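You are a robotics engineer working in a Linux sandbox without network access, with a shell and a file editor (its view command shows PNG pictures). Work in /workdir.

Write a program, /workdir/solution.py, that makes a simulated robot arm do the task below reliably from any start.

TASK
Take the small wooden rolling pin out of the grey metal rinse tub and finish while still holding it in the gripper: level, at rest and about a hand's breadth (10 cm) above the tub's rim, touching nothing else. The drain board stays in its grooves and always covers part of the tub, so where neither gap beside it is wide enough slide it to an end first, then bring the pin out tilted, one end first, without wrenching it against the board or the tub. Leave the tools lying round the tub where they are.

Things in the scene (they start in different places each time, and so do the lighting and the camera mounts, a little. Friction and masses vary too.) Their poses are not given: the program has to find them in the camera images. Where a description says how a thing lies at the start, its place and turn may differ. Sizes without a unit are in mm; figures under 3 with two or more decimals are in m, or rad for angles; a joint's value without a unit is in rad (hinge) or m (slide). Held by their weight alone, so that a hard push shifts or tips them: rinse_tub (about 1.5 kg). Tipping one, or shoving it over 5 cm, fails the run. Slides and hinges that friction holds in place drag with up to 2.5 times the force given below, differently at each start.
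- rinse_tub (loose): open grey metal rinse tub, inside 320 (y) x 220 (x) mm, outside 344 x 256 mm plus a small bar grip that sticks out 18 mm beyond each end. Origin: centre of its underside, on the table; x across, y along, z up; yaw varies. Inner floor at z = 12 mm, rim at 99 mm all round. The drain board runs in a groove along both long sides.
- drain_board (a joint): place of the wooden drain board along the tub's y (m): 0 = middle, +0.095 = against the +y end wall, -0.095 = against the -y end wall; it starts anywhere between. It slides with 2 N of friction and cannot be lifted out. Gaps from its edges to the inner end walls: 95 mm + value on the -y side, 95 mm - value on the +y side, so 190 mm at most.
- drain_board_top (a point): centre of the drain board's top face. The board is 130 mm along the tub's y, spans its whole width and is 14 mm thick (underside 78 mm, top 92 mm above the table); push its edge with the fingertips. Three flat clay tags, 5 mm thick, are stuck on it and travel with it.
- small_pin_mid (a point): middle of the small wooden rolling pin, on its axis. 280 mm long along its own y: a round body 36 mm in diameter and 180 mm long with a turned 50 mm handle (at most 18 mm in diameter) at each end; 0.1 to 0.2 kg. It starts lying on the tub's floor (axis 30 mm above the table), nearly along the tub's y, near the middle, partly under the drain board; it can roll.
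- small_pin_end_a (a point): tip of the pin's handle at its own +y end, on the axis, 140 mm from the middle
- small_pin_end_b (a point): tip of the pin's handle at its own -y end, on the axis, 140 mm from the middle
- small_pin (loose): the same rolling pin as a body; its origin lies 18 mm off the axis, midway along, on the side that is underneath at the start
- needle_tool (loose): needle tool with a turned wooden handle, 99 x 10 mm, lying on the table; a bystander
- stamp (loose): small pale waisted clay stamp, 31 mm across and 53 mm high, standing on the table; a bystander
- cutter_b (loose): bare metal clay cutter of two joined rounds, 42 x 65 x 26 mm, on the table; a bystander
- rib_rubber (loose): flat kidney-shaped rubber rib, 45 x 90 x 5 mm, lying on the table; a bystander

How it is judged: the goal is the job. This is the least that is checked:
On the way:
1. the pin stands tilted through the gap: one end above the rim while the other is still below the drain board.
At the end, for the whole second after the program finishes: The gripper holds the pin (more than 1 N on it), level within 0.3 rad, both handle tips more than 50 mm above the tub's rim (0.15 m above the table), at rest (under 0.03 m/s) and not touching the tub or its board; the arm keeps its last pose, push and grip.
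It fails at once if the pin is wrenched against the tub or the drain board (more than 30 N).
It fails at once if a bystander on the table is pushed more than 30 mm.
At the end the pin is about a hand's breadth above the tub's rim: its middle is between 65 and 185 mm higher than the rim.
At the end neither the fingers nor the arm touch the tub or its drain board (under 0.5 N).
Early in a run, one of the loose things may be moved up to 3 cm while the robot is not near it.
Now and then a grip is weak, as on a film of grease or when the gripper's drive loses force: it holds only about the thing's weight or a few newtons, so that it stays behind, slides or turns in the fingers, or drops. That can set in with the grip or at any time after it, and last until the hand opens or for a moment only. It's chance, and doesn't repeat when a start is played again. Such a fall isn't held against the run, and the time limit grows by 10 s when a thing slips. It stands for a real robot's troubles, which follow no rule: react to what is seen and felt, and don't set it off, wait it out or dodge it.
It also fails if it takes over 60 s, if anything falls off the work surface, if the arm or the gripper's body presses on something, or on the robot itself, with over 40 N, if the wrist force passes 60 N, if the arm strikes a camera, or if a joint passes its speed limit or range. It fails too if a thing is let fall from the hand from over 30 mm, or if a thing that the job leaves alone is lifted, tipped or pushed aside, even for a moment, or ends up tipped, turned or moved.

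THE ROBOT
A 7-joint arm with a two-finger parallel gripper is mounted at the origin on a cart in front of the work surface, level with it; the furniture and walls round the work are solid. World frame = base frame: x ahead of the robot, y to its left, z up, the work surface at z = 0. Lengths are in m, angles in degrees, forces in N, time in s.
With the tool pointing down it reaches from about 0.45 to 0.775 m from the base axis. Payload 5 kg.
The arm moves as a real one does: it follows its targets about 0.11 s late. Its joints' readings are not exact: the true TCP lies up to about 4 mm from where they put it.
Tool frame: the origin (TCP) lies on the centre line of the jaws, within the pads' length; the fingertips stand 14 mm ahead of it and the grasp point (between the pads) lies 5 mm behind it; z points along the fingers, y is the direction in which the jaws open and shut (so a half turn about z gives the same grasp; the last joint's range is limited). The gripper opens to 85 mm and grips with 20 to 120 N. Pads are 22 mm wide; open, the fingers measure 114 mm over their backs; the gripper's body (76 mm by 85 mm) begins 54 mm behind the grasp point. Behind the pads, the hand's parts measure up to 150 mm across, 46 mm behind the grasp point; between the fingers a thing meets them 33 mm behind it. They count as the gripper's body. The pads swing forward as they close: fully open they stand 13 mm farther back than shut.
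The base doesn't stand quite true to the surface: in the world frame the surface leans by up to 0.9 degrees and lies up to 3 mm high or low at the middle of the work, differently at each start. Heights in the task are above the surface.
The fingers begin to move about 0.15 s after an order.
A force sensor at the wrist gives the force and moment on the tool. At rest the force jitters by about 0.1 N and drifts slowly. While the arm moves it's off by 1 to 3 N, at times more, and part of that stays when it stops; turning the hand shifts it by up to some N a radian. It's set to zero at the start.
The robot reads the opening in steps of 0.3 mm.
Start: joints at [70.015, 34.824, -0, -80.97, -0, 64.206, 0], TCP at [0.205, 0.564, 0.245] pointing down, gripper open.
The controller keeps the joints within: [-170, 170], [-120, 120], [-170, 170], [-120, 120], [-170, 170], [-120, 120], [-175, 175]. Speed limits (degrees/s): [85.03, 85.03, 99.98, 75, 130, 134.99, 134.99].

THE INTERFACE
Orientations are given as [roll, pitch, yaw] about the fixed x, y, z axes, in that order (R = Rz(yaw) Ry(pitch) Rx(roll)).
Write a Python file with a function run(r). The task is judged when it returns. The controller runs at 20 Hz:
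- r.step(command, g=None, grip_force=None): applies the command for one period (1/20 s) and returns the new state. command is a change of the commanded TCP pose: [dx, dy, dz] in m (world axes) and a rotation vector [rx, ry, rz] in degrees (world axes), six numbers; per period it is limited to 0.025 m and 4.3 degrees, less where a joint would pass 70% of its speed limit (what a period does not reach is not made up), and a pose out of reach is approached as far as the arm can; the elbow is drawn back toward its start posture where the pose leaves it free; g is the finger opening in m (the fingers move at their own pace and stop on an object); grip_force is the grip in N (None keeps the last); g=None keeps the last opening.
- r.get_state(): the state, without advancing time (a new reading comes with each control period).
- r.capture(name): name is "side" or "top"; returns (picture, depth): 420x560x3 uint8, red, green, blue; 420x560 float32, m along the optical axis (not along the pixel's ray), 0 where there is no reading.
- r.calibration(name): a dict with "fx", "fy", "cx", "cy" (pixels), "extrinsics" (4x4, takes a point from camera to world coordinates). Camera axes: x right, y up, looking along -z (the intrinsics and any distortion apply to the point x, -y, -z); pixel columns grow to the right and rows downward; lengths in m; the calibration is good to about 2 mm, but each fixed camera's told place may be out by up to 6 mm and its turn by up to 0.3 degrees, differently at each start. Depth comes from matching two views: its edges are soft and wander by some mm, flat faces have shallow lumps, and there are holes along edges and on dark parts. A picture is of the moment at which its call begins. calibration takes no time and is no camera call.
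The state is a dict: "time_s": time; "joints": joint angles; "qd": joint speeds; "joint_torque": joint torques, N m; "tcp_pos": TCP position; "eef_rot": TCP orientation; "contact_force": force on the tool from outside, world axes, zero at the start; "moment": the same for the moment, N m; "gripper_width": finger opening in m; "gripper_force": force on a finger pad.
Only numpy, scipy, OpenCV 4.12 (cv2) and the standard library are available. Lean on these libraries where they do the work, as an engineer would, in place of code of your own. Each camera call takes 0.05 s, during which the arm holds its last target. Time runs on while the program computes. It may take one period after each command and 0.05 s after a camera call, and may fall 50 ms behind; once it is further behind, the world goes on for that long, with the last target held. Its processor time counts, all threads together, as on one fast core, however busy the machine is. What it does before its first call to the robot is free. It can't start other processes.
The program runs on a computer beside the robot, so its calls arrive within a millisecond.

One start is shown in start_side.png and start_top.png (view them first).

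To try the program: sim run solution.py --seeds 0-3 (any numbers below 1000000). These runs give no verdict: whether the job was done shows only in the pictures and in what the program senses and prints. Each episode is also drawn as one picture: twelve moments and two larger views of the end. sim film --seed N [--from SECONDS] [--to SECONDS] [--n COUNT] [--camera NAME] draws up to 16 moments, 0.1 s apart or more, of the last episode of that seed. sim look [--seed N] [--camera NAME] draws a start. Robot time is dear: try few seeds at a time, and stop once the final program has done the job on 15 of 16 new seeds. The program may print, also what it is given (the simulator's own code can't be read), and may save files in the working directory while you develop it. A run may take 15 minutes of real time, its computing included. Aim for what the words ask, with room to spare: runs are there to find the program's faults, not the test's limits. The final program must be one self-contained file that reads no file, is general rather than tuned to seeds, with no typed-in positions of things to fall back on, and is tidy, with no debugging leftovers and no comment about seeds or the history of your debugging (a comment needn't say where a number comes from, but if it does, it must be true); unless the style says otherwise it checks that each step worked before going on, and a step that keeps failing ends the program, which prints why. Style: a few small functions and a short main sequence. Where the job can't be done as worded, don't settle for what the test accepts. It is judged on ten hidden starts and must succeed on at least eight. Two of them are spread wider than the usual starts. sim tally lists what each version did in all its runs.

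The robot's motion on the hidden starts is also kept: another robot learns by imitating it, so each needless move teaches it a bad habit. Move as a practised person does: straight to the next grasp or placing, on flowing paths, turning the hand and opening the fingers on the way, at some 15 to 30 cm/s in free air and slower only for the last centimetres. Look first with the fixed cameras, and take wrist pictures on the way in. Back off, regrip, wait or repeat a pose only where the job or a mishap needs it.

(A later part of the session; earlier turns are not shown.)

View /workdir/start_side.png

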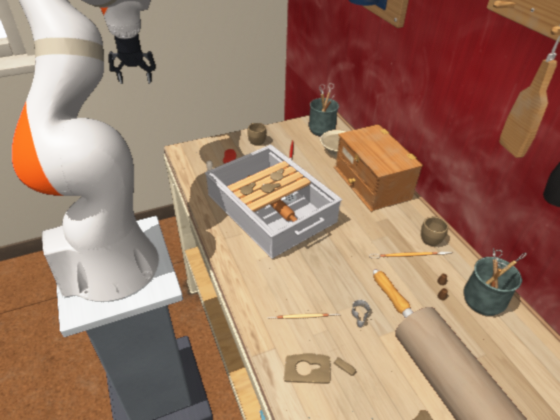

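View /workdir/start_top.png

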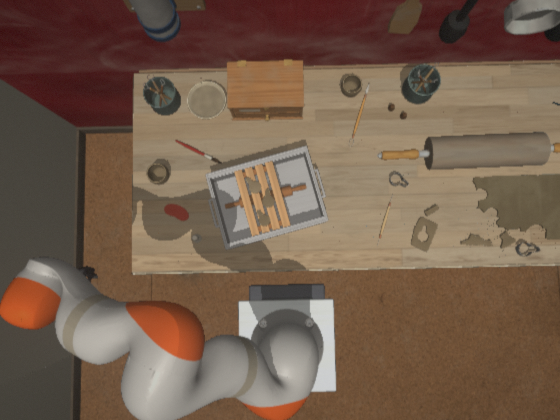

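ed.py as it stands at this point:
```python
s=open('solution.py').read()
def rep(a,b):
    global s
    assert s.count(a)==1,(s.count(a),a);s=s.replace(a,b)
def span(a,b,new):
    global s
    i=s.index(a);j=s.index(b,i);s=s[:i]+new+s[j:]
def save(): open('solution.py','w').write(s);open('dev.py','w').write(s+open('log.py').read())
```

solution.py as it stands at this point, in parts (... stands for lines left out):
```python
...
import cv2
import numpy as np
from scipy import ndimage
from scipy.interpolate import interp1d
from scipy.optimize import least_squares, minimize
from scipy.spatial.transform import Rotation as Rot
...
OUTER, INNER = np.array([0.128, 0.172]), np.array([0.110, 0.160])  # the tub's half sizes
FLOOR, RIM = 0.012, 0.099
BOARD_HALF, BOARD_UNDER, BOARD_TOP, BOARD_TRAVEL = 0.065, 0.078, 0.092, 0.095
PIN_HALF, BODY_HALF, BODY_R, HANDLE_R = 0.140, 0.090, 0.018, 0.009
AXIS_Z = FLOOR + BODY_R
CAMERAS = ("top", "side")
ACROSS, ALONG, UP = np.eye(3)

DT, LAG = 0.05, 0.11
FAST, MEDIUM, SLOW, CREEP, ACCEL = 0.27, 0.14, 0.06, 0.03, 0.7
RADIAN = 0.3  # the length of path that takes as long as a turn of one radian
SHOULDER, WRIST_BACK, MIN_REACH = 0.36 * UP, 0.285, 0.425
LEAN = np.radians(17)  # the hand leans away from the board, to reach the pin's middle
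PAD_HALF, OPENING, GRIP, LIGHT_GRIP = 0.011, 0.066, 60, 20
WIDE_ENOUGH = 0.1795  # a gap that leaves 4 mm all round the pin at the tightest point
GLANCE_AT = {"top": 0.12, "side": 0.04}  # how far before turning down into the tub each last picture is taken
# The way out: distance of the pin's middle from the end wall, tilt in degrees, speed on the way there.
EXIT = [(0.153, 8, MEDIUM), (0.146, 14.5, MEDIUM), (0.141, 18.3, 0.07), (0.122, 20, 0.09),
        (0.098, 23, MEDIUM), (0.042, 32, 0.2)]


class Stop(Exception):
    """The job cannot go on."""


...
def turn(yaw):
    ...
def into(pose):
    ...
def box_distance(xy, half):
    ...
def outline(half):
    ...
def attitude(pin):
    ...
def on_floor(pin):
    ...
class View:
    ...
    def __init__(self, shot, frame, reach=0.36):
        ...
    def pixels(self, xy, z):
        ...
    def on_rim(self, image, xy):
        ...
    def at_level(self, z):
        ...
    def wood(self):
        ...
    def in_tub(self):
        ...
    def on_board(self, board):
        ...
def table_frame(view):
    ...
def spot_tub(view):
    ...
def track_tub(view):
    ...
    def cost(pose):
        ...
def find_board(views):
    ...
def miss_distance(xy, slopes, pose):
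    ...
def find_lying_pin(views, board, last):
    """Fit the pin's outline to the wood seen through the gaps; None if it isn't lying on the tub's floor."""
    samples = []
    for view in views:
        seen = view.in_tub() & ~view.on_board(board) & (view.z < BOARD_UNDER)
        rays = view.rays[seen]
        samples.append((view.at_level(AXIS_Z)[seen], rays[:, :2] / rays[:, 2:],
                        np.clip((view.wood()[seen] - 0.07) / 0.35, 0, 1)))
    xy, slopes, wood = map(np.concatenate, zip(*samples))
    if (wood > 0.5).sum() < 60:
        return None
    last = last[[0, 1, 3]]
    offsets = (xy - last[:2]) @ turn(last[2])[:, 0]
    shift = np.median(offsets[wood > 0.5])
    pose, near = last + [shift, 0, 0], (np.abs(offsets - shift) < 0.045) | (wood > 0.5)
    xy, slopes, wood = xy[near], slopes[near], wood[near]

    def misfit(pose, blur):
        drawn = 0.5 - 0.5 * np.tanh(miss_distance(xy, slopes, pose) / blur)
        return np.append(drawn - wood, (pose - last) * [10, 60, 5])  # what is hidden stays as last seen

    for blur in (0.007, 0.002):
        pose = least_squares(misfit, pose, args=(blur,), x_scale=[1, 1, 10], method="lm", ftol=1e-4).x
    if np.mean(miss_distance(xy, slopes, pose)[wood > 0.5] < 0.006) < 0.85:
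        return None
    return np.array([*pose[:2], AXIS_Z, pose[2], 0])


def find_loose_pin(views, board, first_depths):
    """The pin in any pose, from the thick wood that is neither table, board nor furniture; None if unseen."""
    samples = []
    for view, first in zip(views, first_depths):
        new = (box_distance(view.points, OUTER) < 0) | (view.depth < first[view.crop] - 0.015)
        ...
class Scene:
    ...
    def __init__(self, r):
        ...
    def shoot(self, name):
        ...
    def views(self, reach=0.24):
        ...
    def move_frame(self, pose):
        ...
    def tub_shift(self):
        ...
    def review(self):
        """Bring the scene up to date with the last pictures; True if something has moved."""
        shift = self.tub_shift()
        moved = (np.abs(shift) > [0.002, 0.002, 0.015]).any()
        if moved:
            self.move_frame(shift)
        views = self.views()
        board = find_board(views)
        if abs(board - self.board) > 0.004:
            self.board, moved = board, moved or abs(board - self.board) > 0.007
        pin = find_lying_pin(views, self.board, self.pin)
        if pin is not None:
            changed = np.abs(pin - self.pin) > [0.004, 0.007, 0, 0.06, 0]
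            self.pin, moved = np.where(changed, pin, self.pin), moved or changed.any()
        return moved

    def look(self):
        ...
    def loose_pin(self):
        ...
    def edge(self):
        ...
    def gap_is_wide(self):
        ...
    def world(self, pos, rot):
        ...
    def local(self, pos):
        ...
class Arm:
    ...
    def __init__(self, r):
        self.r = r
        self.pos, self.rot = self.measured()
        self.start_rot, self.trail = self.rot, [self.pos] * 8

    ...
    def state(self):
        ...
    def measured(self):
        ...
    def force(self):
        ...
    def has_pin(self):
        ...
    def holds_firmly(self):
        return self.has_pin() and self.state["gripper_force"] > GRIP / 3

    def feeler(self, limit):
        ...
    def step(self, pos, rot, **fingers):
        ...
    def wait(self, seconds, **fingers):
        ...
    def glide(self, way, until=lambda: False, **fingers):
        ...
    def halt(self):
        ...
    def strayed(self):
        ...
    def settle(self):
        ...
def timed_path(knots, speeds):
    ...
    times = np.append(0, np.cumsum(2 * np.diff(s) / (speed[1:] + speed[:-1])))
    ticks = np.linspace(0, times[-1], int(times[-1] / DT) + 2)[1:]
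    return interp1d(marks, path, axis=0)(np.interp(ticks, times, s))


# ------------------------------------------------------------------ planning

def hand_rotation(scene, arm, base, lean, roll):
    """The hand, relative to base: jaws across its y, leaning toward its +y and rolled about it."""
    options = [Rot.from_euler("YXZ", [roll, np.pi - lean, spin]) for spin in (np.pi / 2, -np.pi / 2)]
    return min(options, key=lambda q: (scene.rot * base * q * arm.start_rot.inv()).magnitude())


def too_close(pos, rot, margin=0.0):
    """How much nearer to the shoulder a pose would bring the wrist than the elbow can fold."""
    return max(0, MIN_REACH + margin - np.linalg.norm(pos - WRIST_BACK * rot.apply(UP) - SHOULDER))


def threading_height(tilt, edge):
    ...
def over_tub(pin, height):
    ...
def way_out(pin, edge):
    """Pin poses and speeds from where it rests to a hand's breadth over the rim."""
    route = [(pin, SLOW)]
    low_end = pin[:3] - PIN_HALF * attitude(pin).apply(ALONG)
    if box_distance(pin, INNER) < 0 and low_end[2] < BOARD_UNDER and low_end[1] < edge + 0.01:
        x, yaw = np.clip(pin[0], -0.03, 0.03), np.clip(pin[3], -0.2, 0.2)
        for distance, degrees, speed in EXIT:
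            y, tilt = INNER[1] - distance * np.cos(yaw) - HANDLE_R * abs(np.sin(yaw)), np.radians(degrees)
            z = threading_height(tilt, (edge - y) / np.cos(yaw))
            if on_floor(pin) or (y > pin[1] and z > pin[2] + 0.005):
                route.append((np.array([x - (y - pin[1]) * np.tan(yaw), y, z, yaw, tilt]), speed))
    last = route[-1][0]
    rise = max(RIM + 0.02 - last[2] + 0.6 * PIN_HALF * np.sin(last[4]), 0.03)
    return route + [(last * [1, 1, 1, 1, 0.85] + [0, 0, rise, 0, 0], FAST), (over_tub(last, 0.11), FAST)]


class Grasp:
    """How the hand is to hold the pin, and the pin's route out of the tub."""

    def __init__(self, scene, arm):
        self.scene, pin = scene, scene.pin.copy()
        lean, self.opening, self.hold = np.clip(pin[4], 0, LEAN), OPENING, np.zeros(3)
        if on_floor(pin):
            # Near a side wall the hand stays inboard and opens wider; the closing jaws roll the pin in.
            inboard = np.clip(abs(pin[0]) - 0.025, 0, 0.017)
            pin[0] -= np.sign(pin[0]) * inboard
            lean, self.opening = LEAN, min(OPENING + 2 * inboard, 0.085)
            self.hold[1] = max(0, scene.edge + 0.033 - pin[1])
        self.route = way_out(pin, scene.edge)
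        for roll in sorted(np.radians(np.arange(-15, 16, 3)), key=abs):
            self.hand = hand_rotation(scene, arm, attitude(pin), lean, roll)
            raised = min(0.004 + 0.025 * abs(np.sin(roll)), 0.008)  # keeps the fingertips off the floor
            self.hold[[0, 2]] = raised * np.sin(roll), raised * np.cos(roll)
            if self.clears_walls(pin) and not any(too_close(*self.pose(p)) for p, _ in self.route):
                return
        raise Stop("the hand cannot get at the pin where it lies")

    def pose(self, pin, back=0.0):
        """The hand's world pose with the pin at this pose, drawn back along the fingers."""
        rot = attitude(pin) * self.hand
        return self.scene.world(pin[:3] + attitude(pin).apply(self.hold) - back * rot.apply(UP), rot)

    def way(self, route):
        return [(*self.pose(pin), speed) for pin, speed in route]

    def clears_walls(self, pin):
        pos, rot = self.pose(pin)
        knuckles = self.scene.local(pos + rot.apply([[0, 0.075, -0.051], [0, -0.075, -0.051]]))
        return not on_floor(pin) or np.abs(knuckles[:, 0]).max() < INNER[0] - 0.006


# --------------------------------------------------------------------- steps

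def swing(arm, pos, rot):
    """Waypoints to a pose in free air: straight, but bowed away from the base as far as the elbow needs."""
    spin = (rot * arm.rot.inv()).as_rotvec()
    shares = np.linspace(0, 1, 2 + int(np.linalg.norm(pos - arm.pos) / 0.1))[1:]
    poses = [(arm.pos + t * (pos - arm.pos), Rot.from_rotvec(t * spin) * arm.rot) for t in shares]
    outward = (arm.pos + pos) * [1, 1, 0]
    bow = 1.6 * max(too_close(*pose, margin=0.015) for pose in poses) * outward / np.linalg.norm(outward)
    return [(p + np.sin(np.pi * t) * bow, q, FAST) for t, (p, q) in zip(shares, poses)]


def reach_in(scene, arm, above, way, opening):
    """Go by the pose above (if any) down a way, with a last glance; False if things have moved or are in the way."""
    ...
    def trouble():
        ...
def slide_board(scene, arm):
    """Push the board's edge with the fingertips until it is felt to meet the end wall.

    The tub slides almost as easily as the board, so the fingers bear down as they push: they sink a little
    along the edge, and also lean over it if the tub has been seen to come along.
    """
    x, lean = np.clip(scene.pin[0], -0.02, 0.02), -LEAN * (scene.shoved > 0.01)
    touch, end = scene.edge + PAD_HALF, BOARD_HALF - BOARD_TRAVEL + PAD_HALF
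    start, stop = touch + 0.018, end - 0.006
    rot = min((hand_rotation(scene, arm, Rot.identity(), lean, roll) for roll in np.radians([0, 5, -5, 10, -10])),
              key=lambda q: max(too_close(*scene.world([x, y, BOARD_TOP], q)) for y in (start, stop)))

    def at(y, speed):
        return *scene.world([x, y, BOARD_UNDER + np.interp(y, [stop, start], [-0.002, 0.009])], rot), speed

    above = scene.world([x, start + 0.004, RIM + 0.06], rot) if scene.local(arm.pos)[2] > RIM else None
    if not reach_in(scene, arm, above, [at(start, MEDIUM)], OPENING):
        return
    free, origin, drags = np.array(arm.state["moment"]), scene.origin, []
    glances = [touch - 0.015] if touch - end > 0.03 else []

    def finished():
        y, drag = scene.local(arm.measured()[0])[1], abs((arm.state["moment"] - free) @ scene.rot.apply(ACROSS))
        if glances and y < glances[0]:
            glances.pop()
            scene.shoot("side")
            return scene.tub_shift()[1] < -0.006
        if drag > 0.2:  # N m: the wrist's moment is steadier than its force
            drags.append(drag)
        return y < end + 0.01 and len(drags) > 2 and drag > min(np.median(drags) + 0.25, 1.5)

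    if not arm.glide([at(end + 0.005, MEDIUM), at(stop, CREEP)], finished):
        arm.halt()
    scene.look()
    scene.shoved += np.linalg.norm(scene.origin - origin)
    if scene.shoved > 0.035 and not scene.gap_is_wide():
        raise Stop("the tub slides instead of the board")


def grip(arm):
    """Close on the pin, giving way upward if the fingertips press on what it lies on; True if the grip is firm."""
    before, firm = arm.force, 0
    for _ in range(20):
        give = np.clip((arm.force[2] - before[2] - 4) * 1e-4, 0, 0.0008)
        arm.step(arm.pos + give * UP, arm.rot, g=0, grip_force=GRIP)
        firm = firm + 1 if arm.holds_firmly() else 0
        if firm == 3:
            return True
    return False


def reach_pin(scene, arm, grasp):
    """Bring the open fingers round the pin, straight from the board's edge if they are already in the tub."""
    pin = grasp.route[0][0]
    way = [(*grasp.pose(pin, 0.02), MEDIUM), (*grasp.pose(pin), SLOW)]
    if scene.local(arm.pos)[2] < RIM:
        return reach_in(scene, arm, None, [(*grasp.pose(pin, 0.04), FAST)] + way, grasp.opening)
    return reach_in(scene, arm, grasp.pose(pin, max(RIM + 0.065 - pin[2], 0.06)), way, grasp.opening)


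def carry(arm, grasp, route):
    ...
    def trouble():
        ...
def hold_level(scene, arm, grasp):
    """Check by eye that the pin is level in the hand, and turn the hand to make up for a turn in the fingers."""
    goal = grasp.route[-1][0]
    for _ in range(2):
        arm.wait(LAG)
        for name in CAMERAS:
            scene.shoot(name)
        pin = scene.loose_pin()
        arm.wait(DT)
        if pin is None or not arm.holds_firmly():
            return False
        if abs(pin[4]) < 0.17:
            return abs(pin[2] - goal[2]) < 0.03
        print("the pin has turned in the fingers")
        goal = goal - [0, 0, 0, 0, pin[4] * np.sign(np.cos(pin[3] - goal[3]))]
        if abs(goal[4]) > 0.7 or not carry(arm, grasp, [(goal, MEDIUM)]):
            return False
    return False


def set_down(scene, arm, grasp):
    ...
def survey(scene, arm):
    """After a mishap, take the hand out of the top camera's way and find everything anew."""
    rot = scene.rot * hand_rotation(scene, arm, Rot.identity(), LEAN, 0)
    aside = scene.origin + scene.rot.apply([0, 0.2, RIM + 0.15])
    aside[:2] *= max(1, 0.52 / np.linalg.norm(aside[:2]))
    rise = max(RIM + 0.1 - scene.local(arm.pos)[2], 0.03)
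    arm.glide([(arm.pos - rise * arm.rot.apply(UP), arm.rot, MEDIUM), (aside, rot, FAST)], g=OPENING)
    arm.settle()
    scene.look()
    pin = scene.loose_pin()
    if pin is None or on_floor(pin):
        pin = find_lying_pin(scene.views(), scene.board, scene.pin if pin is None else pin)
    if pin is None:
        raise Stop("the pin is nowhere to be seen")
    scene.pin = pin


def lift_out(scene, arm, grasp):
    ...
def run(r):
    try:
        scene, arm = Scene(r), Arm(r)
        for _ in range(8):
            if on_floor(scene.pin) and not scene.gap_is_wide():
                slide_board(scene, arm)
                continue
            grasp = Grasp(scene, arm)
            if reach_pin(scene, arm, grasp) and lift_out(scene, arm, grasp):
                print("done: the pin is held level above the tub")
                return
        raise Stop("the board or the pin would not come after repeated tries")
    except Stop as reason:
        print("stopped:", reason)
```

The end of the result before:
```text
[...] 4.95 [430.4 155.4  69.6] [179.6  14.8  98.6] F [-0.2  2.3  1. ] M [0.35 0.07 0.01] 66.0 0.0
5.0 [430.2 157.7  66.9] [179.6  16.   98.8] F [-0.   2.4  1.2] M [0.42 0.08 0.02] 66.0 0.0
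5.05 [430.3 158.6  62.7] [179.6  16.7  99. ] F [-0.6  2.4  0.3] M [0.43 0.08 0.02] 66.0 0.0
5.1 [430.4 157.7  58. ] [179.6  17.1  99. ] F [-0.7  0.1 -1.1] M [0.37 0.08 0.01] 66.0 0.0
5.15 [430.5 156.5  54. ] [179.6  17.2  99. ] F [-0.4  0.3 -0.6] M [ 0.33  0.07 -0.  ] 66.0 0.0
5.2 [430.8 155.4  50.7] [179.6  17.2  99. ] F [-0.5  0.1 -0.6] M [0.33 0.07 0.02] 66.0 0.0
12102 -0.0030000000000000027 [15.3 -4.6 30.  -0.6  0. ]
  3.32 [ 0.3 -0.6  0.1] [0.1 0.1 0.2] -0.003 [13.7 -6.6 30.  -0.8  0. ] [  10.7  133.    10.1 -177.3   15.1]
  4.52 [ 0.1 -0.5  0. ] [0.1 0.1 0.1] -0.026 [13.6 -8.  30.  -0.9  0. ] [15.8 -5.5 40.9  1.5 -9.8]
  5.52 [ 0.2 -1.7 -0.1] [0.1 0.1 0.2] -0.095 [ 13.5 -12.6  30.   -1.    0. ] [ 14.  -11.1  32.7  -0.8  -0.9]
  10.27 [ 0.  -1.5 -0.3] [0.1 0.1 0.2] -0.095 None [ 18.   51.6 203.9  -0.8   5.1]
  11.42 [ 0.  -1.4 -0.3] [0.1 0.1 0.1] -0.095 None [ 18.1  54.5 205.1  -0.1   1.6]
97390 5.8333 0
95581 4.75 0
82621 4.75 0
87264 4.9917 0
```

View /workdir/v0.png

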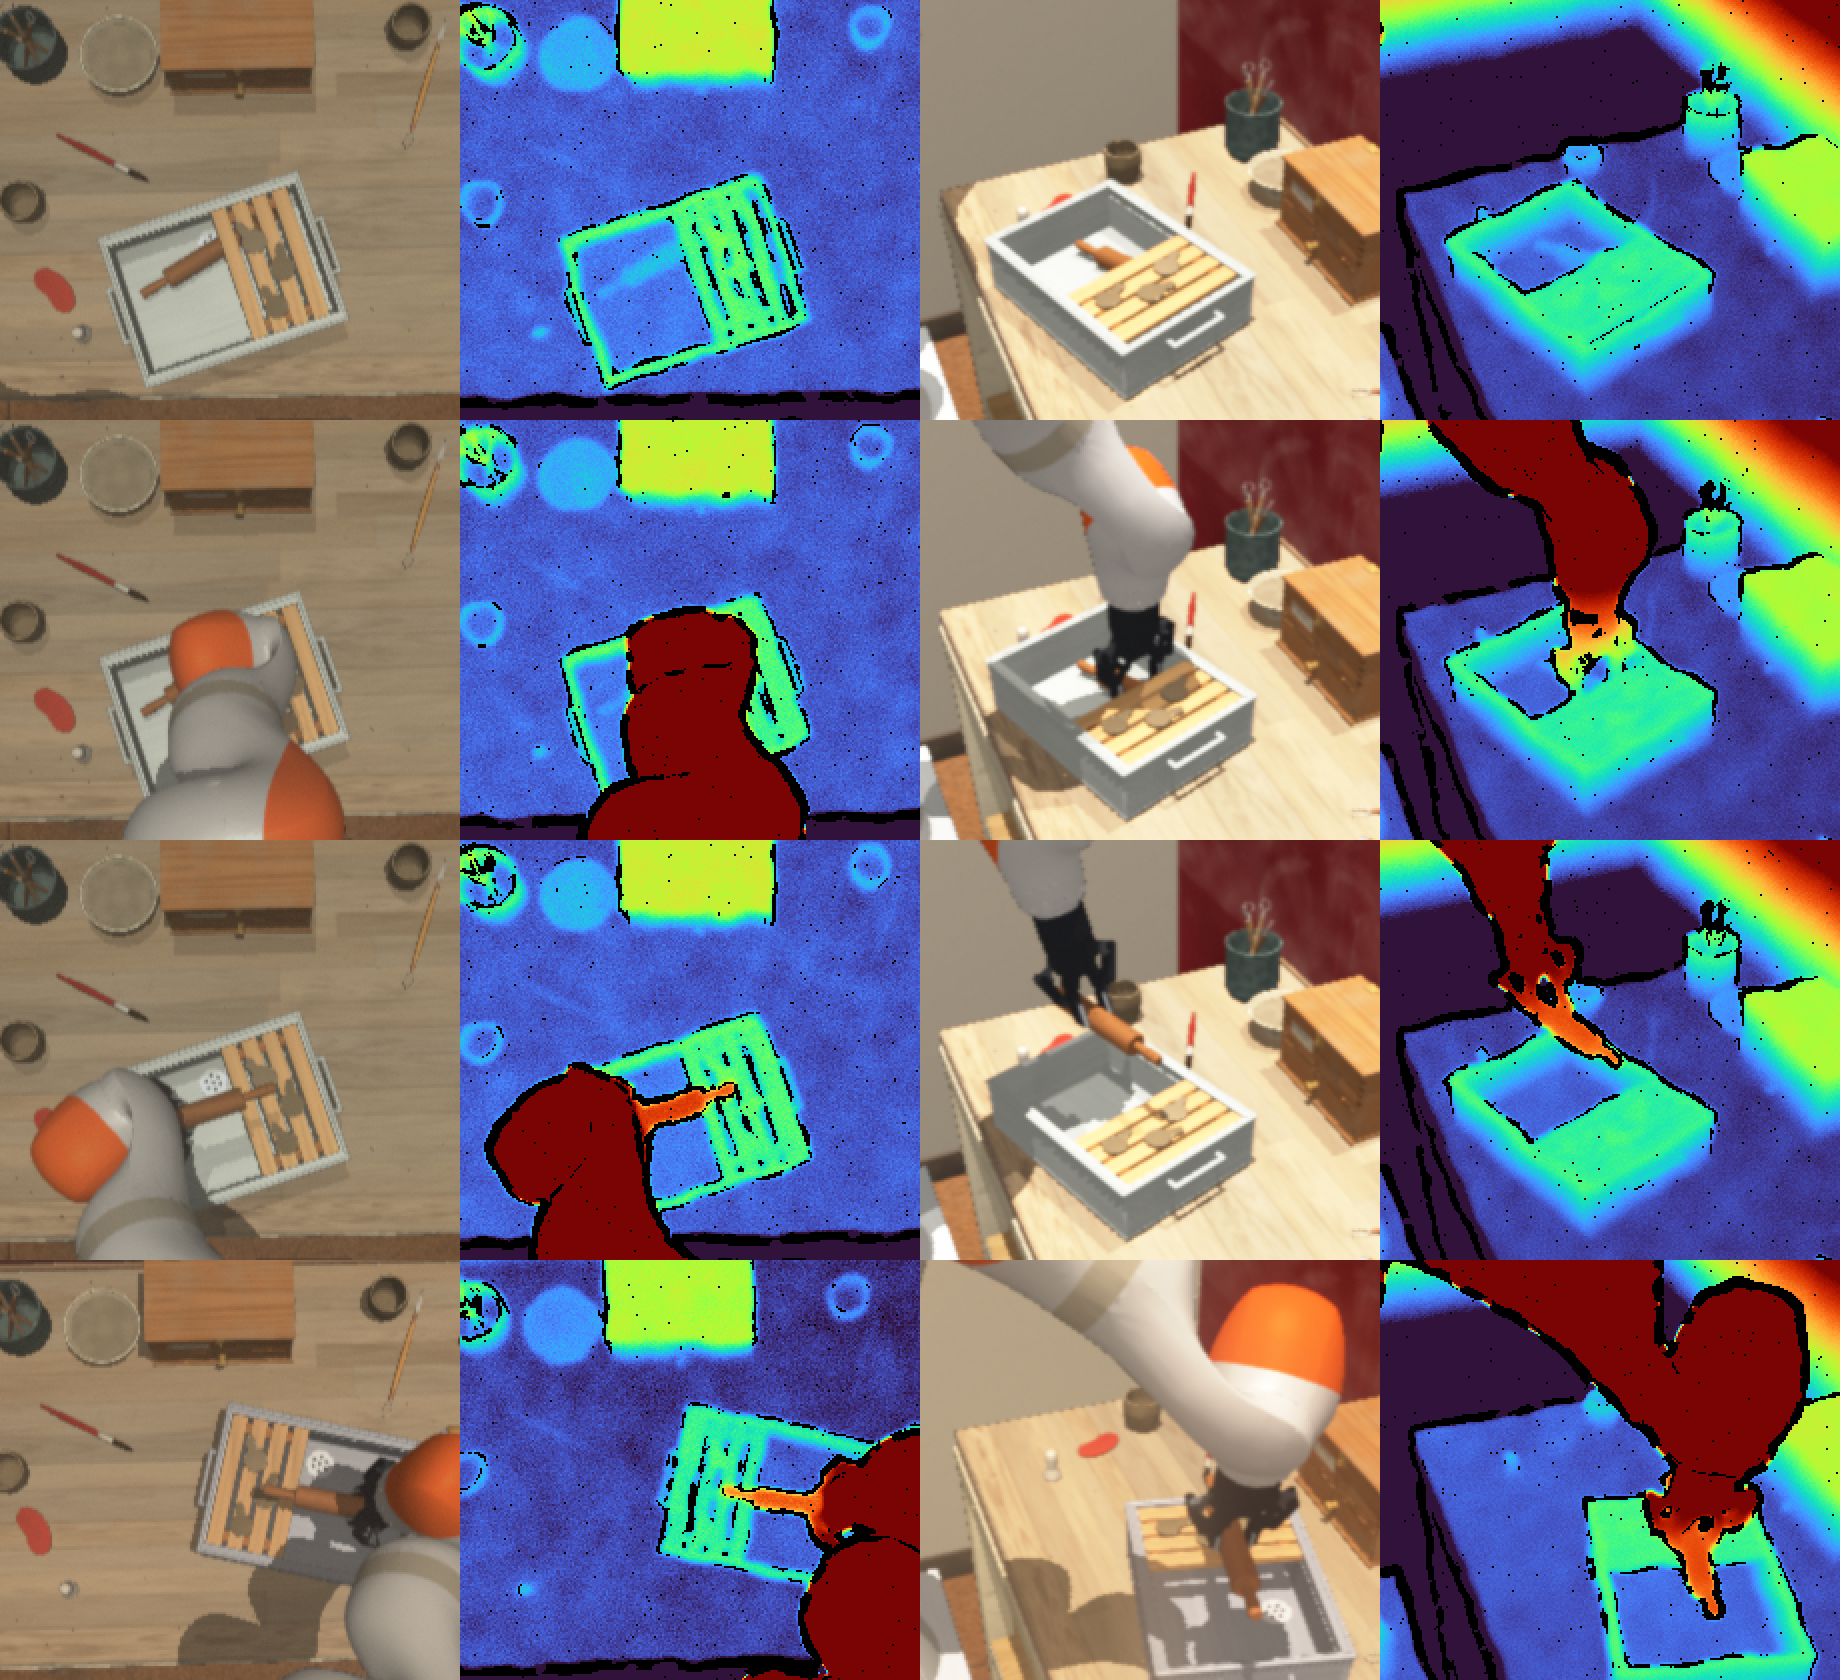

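```bash
cd /workdir; sim look --seed 21 --camera top; for s in $(seq 22 68); do sim look --seed $s --camera top; done > looks.txt; tail -2 looks.txt; python3 - <<'E'
import cv2,numpy as np,re
fs=re.findall(r'/workdir/\S+png',open('looks.txt').read());ims=[]
for k,f in enumerate(fs):
    a=cv2.resize(cv2.imread(f),(560,420))[120:290,160:380].copy();cv2.putText(a,str(22+k),(2,14),0,.5,(255,255,255));ims.append(a)
ims+=[ims[0]*0]*(48-len(ims))
cv2.imwrite('v0.png',np.vstack([np.hstack(ims[i:i+8]) for i in range(0,48,8)]))
E
```

View /workdir/v0.png

```text
picture: /workdir/pics/look_1.png
picture: /workdir/pics/look_47.png
picture: /workdir/pics/look_48.png
```

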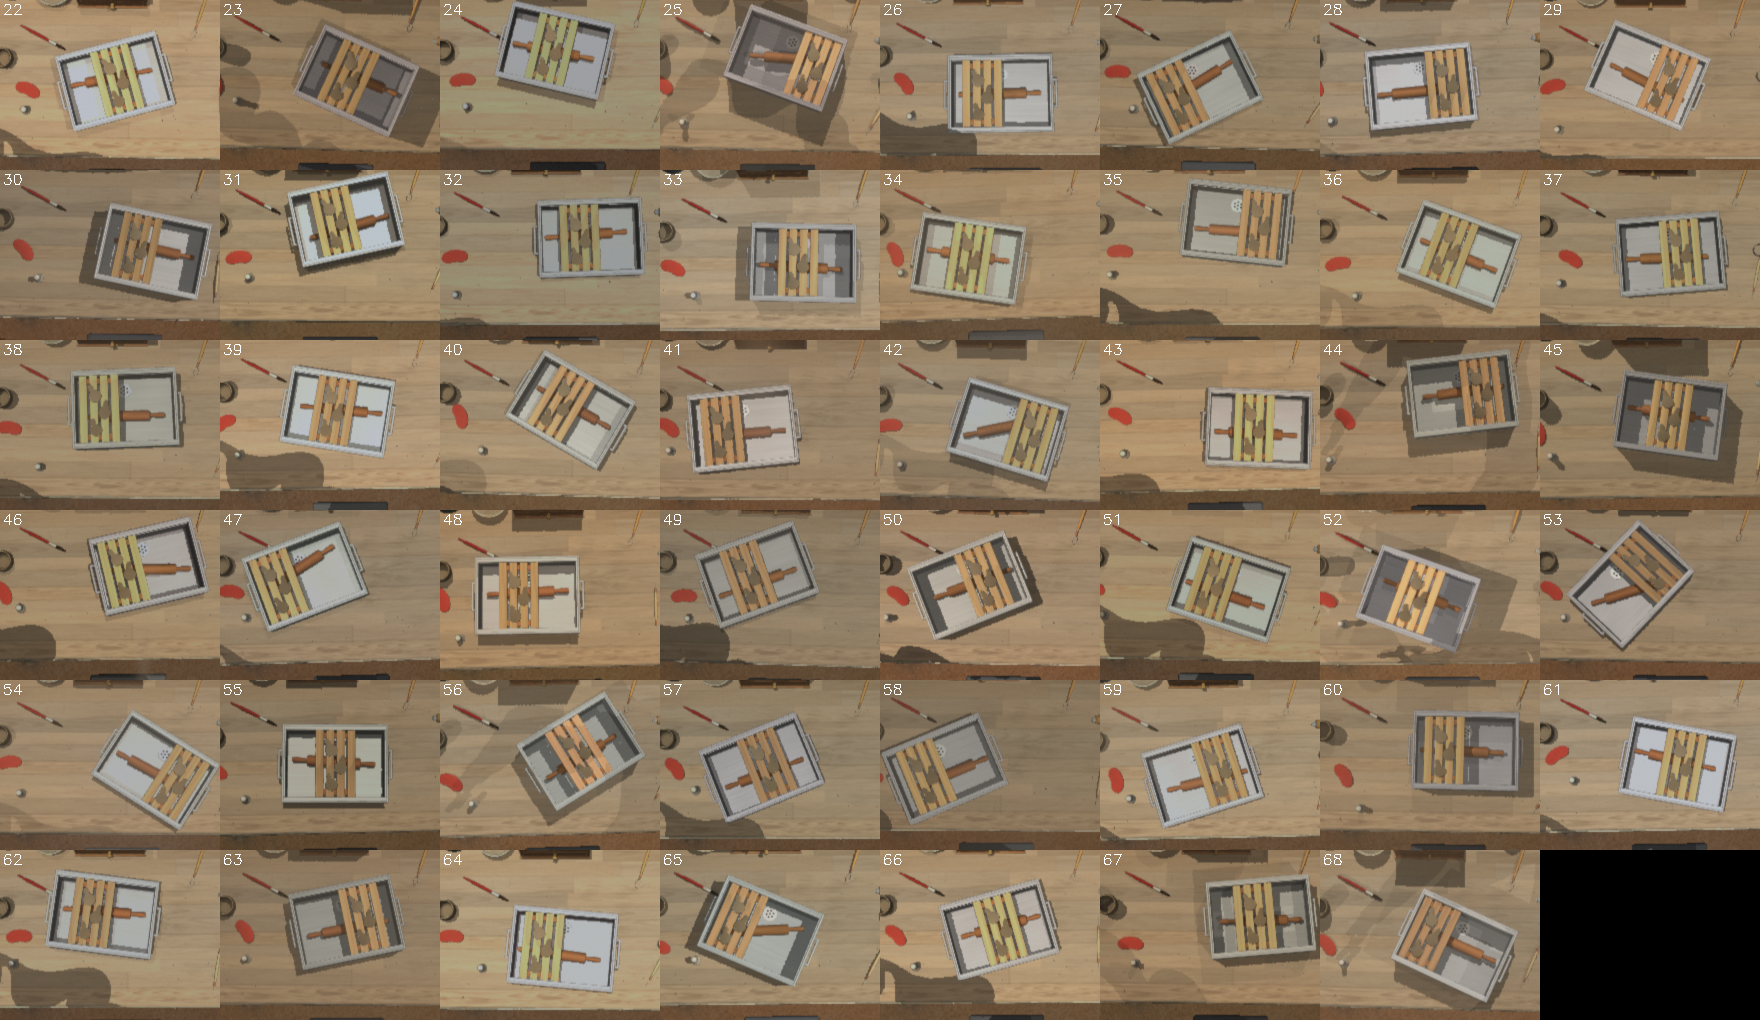

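```bash
cd /workdir; python3 - <<'E'
from ed import *
rep("import cv2\n","from itertools import product\n\nimport cv2\n")
span("    offsets = (xy - last[:2])","    if np.mean(miss_distance",'''
    def misfit(pose, blur):
        drawn = 0.5 - 0.5 * np.tanh(miss_distance(xy, slopes, pose) / blur)
        return np.append(drawn - wood, (pose - last) * [10, 60, 5])  # what is hidden stays as last seen

    x, y = np.median(xy[wood > 0.5], axis=0)
    guesses = [np.array([x + (y - last[1]) * np.tan(yaw), last[1], yaw]) for yaw in np.linspace(-0.75, 0.75, 11)]
    pose = min(guesses + [last], key=lambda guess: np.linalg.norm(misfit(guess, 0.006)))
    for blur in (0.006, 0.002):
        pose = least_squares(misfit, pose, args=(blur,), x_scale=[1, 1, 10], method="lm", ftol=1e-4).x
''')
rep("[0.004, 0.007, 0, 0.06, 0]","[0.004, 0.01, 0, 0.06, 0]")
rep("        self.start_rot, self.trail = self.rot, [self.pos] * 8\n","        self.trail = [self.pos] * 8  # the last commanded positions\n")
rep("> GRIP / 3","> 0.7 * GRIP")
span("def hand_rotation","def too_close",'''def hand_rotation(scene, arm, lean, roll):
    """The hand with its jaws across y, leaning toward +y and rolled about y, the way round that suits the wrist."""
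    now, tub_yaw = arm.rot.as_euler("xyz")[2], scene.rot.as_euler("xyz")[2]
    bearing = np.arctan2(scene.origin[1], scene.origin[0])
    still_to_turn = np.array([0, over_tub(scene.pin, 0)[3] - scene.pin[3]])

    def effort(spin):
        change = (tub_yaw + scene.pin[3] - spin - now + np.pi) % (2 * np.pi) - np.pi
        return abs(change) + 10 * max(0, np.abs(now + change + still_to_turn - bearing).max() - MAX_TWIST)

    return Rot.from_euler("YXZ", [roll, np.pi - lean, min((np.pi / 2, -np.pi / 2), key=effort)])


def hand_outline(opening):
    """Points on the outside of the fingers, knuckles and body, in the tool frame."""
    tip, back = (PAD_HALF, opening / 2 + 0.009, 0.006), (0.014, opening / 2 + 0.015, -0.012)
    points = np.vstack([tip, np.linspace(back, (0.02, 0.075, -0.051), 6), (0.038, 0.03, -0.059)])
    return np.vstack([points * [x, y, 1] for x, y in product((1, -1), repeat=2)])


''')
rep("SHOULDER, WRIST_BACK, MIN_REACH = 0.36 * UP, 0.285, 0.425","SHOULDER, WRIST_BACK, MIN_REACH, MAX_TWIST = 0.36 * UP, 0.285, 0.425, np.radians(138)")
rep("    rise = max(RIM + 0.02 - last[2] + 0.6 * PIN_HALF * np.sin(last[4]), 0.03)\n",
"    rise = max(RIM + 0.065 - last[2], 0.03)\n")
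span("class Grasp","# --------------------------------------------------------------------- steps",'''class Grasp:
    """How the hand is to hold the pin, and the pin's route out of the tub.

    The plainest grasp is at the pin's middle. Where board, walls or reach forbid it, the hand moves along the pin,
    rolls about it, or stays inboard and opens wider, so that the closing jaws roll the pin in.
    """

    def __init__(self, scene, arm):
        self.scene, pin = scene, scene.pin
        lean = LEAN if on_floor(pin) else np.clip(pin[4], 0, LEAN)
        hands = {roll: hand_rotation(scene, arm, lean, roll) for roll in np.radians(np.arange(-24, 25, 4))}
        choices = sorted(product(np.arange(0, 0.071, 0.005), hands, (0, 0.008, 0.016)),
                         key=lambda c: c[0] + 0.25 * abs(c[1]) + 2 * c[2])
        for margin, (along, roll, inboard) in product((0.008, 0.002), choices):
            raised = min(0.004 + 0.025 * abs(np.sin(roll)), 0.008)  # keeps the fingertips off the floor
            self.hold = np.array([raised * np.sin(roll), along, raised * np.cos(roll)])
            self.hand, self.opening = hands[roll], min(OPENING + 2 * inboard, 0.085)
            start = pin.copy()
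            start[:2] -= inboard * np.sign(pin[0] - along * np.sin(pin[3])) * turn(pin[3])[:, 0]
            if self.clearance(start) > margin:
                self.route = way_out(start, scene.edge)
                if not any(too_close(*self.pose(p), margin - 0.008) for p, _ in self.route):
                    return
        raise Stop("the hand cannot get at the pin where it lies")

    def pose(self, pin, back=0.0):
        """The hand's world pose with the pin at this pose, drawn back along the fingers."""
        lie = attitude(pin)
        return self.scene.world(pin[:3] + lie.apply(self.hold - back * self.hand.apply(UP)), lie * self.hand)

    def way(self, route):
        return [(*self.pose(pin), speed) for pin, speed in route]

    def clearance(self, pin):
        """The least room between the open hand and the tub's walls or the board."""
        points = pin[:3] + attitude(pin).apply(self.hold + self.hand.apply(hand_outline(self.opening)))
        points = points[points[:, 2] < RIM + 0.008]
        if box_distance(pin, OUTER) > 0:
            return box_distance(points, OUTER).min(initial=1)
        return np.minimum(-box_distance(points, INNER), points[:, 1] - self.scene.edge - 0.003).min(initial=1)


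''')
rep("hand_rotation(scene, arm, Rot.identity(), lean, roll)","hand_rotation(scene, arm, lean, roll)")
rep("    rot = scene.rot * hand_rotation(scene, arm, Rot.identity(), LEAN, 0)\n","    rot = scene.rot * Rot.from_euler(\"XZ\", [-LEAN, over_tub(scene.pin, 0)[3]]) * hand_rotation(scene, arm, 0, 0)\n")
rep("end - 0.006","end - 0.012")
rep('''    if not arm.glide([at(end + 0.005, MEDIUM), at(stop, CREEP)], finished):
        arm.halt()
''','''    arm.glide([at(end + 0.003, MEDIUM), at(stop, CREEP)], finished)
    arm.halt()
''')
rep("(*grasp.pose(pin, 0.04), FAST)","(*grasp.pose(pin, 0.04), BRISK)")
rep("FAST, MEDIUM, SLOW, CREEP, ACCEL = 0.27, 0.14,","FAST, BRISK, MEDIUM, SLOW, CREEP, ACCEL = 0.27, 0.19, 0.14,")
rep("(0.042, 32, 0.2)","(0.042, 32, BRISK)")
span("    before, firm = arm.force, 0","def reach_pin",'''    before, closed = arm.force, 0
    for _ in range(20):
        give = np.clip((arm.force[2] - before[2] - 4) * 1e-4, 0, 0.0008)
        arm.step(arm.pos + give * UP, arm.rot, g=0, grip_force=GRIP)
        closed += arm.state["gripper_width"] < 2 * BODY_R + 0.001
        if closed == 3:
            break
    return arm.holds_firmly()


''')
span("        if pin is None or not arm.holds_firmly():",'        print("the pin has turned','''        if not arm.holds_firmly():
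            return False
        if pin is None or np.linalg.norm(np.cross(scene.local(arm.pos) - pin[:3], attitude(pin).apply(ALONG))) > 0.03:
            print("the pin is firmly gripped, but the cameras cannot confirm that it is level")
            return True
        if abs(pin[4]) < 0.17:
            return True
''')
rep('"done: the pin is held level above the tub"','"done: the pin is held above the tub"')
save()
E
sim run dev.py --seeds 42,47,53,65,25,11 | grep -v -e ' printed'
```

```text
seed 42: ran (13.85 s, 0.1 s of it while the program computed)
  peaks (forces smoothed over 0.04 s; joint_speed as a share of its limit): {'wrist_N': 14.48, 'joint_speed': 0.43}
    log 78368
       __init__ 0.2 None [474.6 -18.1   2.3] -15.3 board -77 [10.3 13.  30.  28.   0. ]
       review 2.75 False [474.6 -18.1   2.3] -15.3 board -77 [10.3 13.  30.  28.   0. ]
       review 4.45 True [474.1 -20.6   2.3] -15.4 board -95 [10.3 13.  30.  28.   0. ]
     slide_board 0.2-4.45 -> None dF 15.9 w 66.0
     reach_pin 4.45-6.1 -> True dF 13.6 w 66.0
     grip 6.1-6.6 -> True dF 16.0 w 34.2
    the grip gave way
     carry 6.6-6.85 -> False dF 2.4 w 34.7
     set_down 6.85-7.45 -> True dF 8.7 w 66.0
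     grip 7.45-7.95 -> True dF 16.8 w 34.2
     carry 7.95-11.2 -> True dF 2.8 w 34.2
       loose 11.4 [ -8.6  16.  209.7  -0.3   1.7]
    done: the pin is held above the tub
       loose 12.55 [ -8.3   3.  209.2   0.2   1.8]
    END t 11.45 w 0.0342 gf 59.8 tcp [0.48  0.038 0.216] qmax [ 70.  44.  14. 113.  16.  64.  92.]
seed 47: ran (24.12 s, 0.27 s of it while the program computed)
  peaks (forces smoothed over 0.04 s; joint_speed as a share of its limit): {'wrist_N': 11.99, 'joint_speed': 0.49}
    log 47091
       __init__ 0.18 None [527.6 139.8  -0.5] -160.7 board -90 [-42.6 -11.7  30.   12.2   0. ]
       review 2.83 False [527.6 139.8  -0.5] -160.7 board -90 [-42.6 -11.7  30.   12.2   0. ]
     reach_pin 0.18-4.18 -> True dF 2.9 w 85.0
     grip 4.18-4.78 -> True dF 12.2 w 33.6
    the pin caught on something
     carry 4.78-4.98 -> False dF 12.0 w 33.6
     set_down 4.98-5.53 -> True dF 12.0 w 65.7
       review 8.08 True [527.6 139.8  -0.5] -160.7 board -90 [-28.7 -11.7  30.   12.2   0. ]
       loose 8.08 [-28.6 -14.8  29.8   8.5   2.2]
     survey 5.53-8.14 -> None dF 2.6 w 66.0
     reach_pin 8.14-10.34 -> True dF 2.5 w 85.0
     grip 10.34-10.94 -> True dF 10.7 w 33.9
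    the pin caught on something
     carry 10.94-12.99 -> False dF 12.8 w 33.9
     set_down 12.99-13.54 -> False dF 15.4 w 65.7
       review 15.44 True [527.6 139.8  -0.5] -160.7 board -90 [-67.4  14.1  30.   14.6   0. ]
       loose 15.49 [-64.8   6.2  31.1  14.9   1. ]
     survey 13.54-15.49 -> None dF 2.6 w 66.0
     reach_pin 15.57-17.92 -> True dF 2.2 w 85.0
     grip 17.92-18.52 -> True dF 8.2 w 33.6
     carry 18.52-21.47 -> True dF 9.4 w 33.6
       loose 21.67 [-35.   49.6 209.    1.8  -0.3]
    done: the pin is held above the tub
       loose 22.82 [-35.8  49.8 209.5   2.5  -0.8]
    END t 21.72 w 0.0336 gf 59.6 tcp [0.57  0.102 0.216] qmax [ 70.  53.  21. 110.  32.  76. 154.]
seed 53: ran (12.54 s, 0.09 s of it while the program computed)
  peaks (forces smoothed over 0.04 s; joint_speed as a share of its limit): {'wrist_N': 11.92, 'joint_speed': 0.4}
    log 14879
       __init__ 0.19 None [502.2 124.1   1.7] 47.8 board -75 [-10.1  13.2  30.  -28.7   0. ]
       review 2.69 True [500.7 125.9   1.7] 47.3 board -75 [-10.1  13.2  30.  -28.7   0. ]
     slide_board 0.19-2.69 -> None dF 2.1 w 66.0
       review 4.49 True [503.9 122.3   1.7] 47.6 board -95 [-10.1  13.2  30.  -28.7   0. ]
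     slide_board 2.69-4.49 -> None dF 8.5 w 66.0
     reach_pin 4.49-6.14 -> True dF 6.0 w 66.0
     grip 6.14-6.64 -> True dF 13.8 w 33.9
     carry 6.64-9.89 -> True dF 3.0 w 33.9
       loose 10.09 [  9.   38.1 211.    1.   -0.2]
    done: the pin is held above the tub
       loose 11.24 [  8.   38.6 210.7   0.5   0.4]
    END t 10.14 w 0.0339 gf 59.7 tcp [0.47  0.172 0.215] qmax [ 70.  47.  18. 107.  21.  64. 123.]
seed 65: ran (10.57 s, 0.07 s of it while the program computed)
  peaks (forces smoothed over 0.04 s; joint_speed as a share of its limit): {'wrist_N': 15.91, 'joint_speed': 0.47}
    log 98013
       __init__ 0.17 None [485.3  61.4  -0.9] 156.5 board -86 [-7.6 -3.1 30.  24.8  0. ]
       review 2.83 False [485.3  61.4  -0.9] 156.5 board -86 [-7.6 -3.1 30.  24.8  0. ]
     reach_pin 0.17-4.17 -> True dF 3.3 w 82.1
     grip 4.17-4.78 -> True dF 25.5 w 34.2
     carry 4.78-7.92 -> True dF 2.6 w 34.2
       loose 8.12 [-24.1  54.5 208.8  -2.4   0.5]
    done: the pin is held above the tub
       loose 9.28 [-24.2  52.4 206.9  -2.4  -0.4]
    END t 8.18 w 0.0342 gf 59.1 tcp [ 0.476 -0.021  0.212] qmax [ 70.  45.  20. 115.  26.  64. 117.]
seed 25: ran (10.37 s, 0.07 s of it while the program computed)
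  peaks (forces smoothed over 0.04 s; joint_speed as a share of its limit): {'wrist_N': 9.66, 'joint_speed': 0.35}
    log 61076
       __init__ 0.17 None [549.7 -15.5  -2.2] -19.4 board -95 [ 14.3 -15.1  30.   15.8   0. ]
       review 2.83 False [549.7 -15.5  -2.2] -19.4 board -95 [ 14.3 -15.1  30.   15.8   0. ]
     reach_pin 0.17-4.22 -> True dF 2.6 w 66.0
     grip 4.22-4.72 -> True dF 10.5 w 34.2
     carry 4.72-7.72 -> True dF 3.1 w 34.2
       loose 7.92 [-14.   21.4 209.2   0.2  -0.6]
    done: the pin is held above the tub
       loose 9.07 [-13.9  22.6 209.3   0.3   0.5]
    END t 7.97 w 0.0342 gf 59.7 tcp [0.566 0.06  0.21 ] qmax [70. 52. 10. 99. 13. 70. 83.]
seed 11: ran (11.48 s, 0.08 s of it while the program computed)
  peaks (forces smoothed over 0.04 s; joint_speed as a share of its limit): {'wrist_N': 14.74, 'joint_speed': 0.61}
    log 17762
       __init__ 0.18 None [440.3  73.9  -1. ] 10.1 board -67 [ 18.3 -11.   30.    3.3   0. ]
       review 2.38 False [440.3  73.9  -1. ] 10.1 board -67 [ 18.3 -11.   30.    3.3   0. ]
       review 4.23 True [440.5  71.9  -1. ] 9.9 board -94 [ 18.3 -11.   30.    3.3   0. ]
     slide_board 0.18-4.23 -> None dF 11.4 w 66.0
     reach_pin 4.23-5.43 -> True dF 8.7 w 66.0
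     grip 5.43-5.93 -> True dF 19.0 w 33.9
     carry 5.93-8.83 -> True dF 3.1 w 33.9
       loose 9.03 [  8.3 -27.7 208.9  -1.    1.6]
    done: the pin is held above the tub
       loose 10.18 [  8.5 -27.6 210.   -0.3   0.8]
    END t 9.08 w 0.0339 gf 59.7 tcp [0.44  0.139 0.212] qmax [ 70.  45.  16. 112.  18.  64.  94.]
seed 11 drawn, picture: /workdir/pics/film_36_11.png
seed 25 drawn, picture: /workdir/pics/film_36_25.png
seed 42 drawn, picture: /workdir/pics/film_36_42.png
seed 47 drawn, picture: /workdir/pics/film_36_47.png
seed 53 drawn, picture: /workdir/pics/film_36_53.png
seed 65 drawn, picture: /workdir/pics/film_36_65.png
6 run
```

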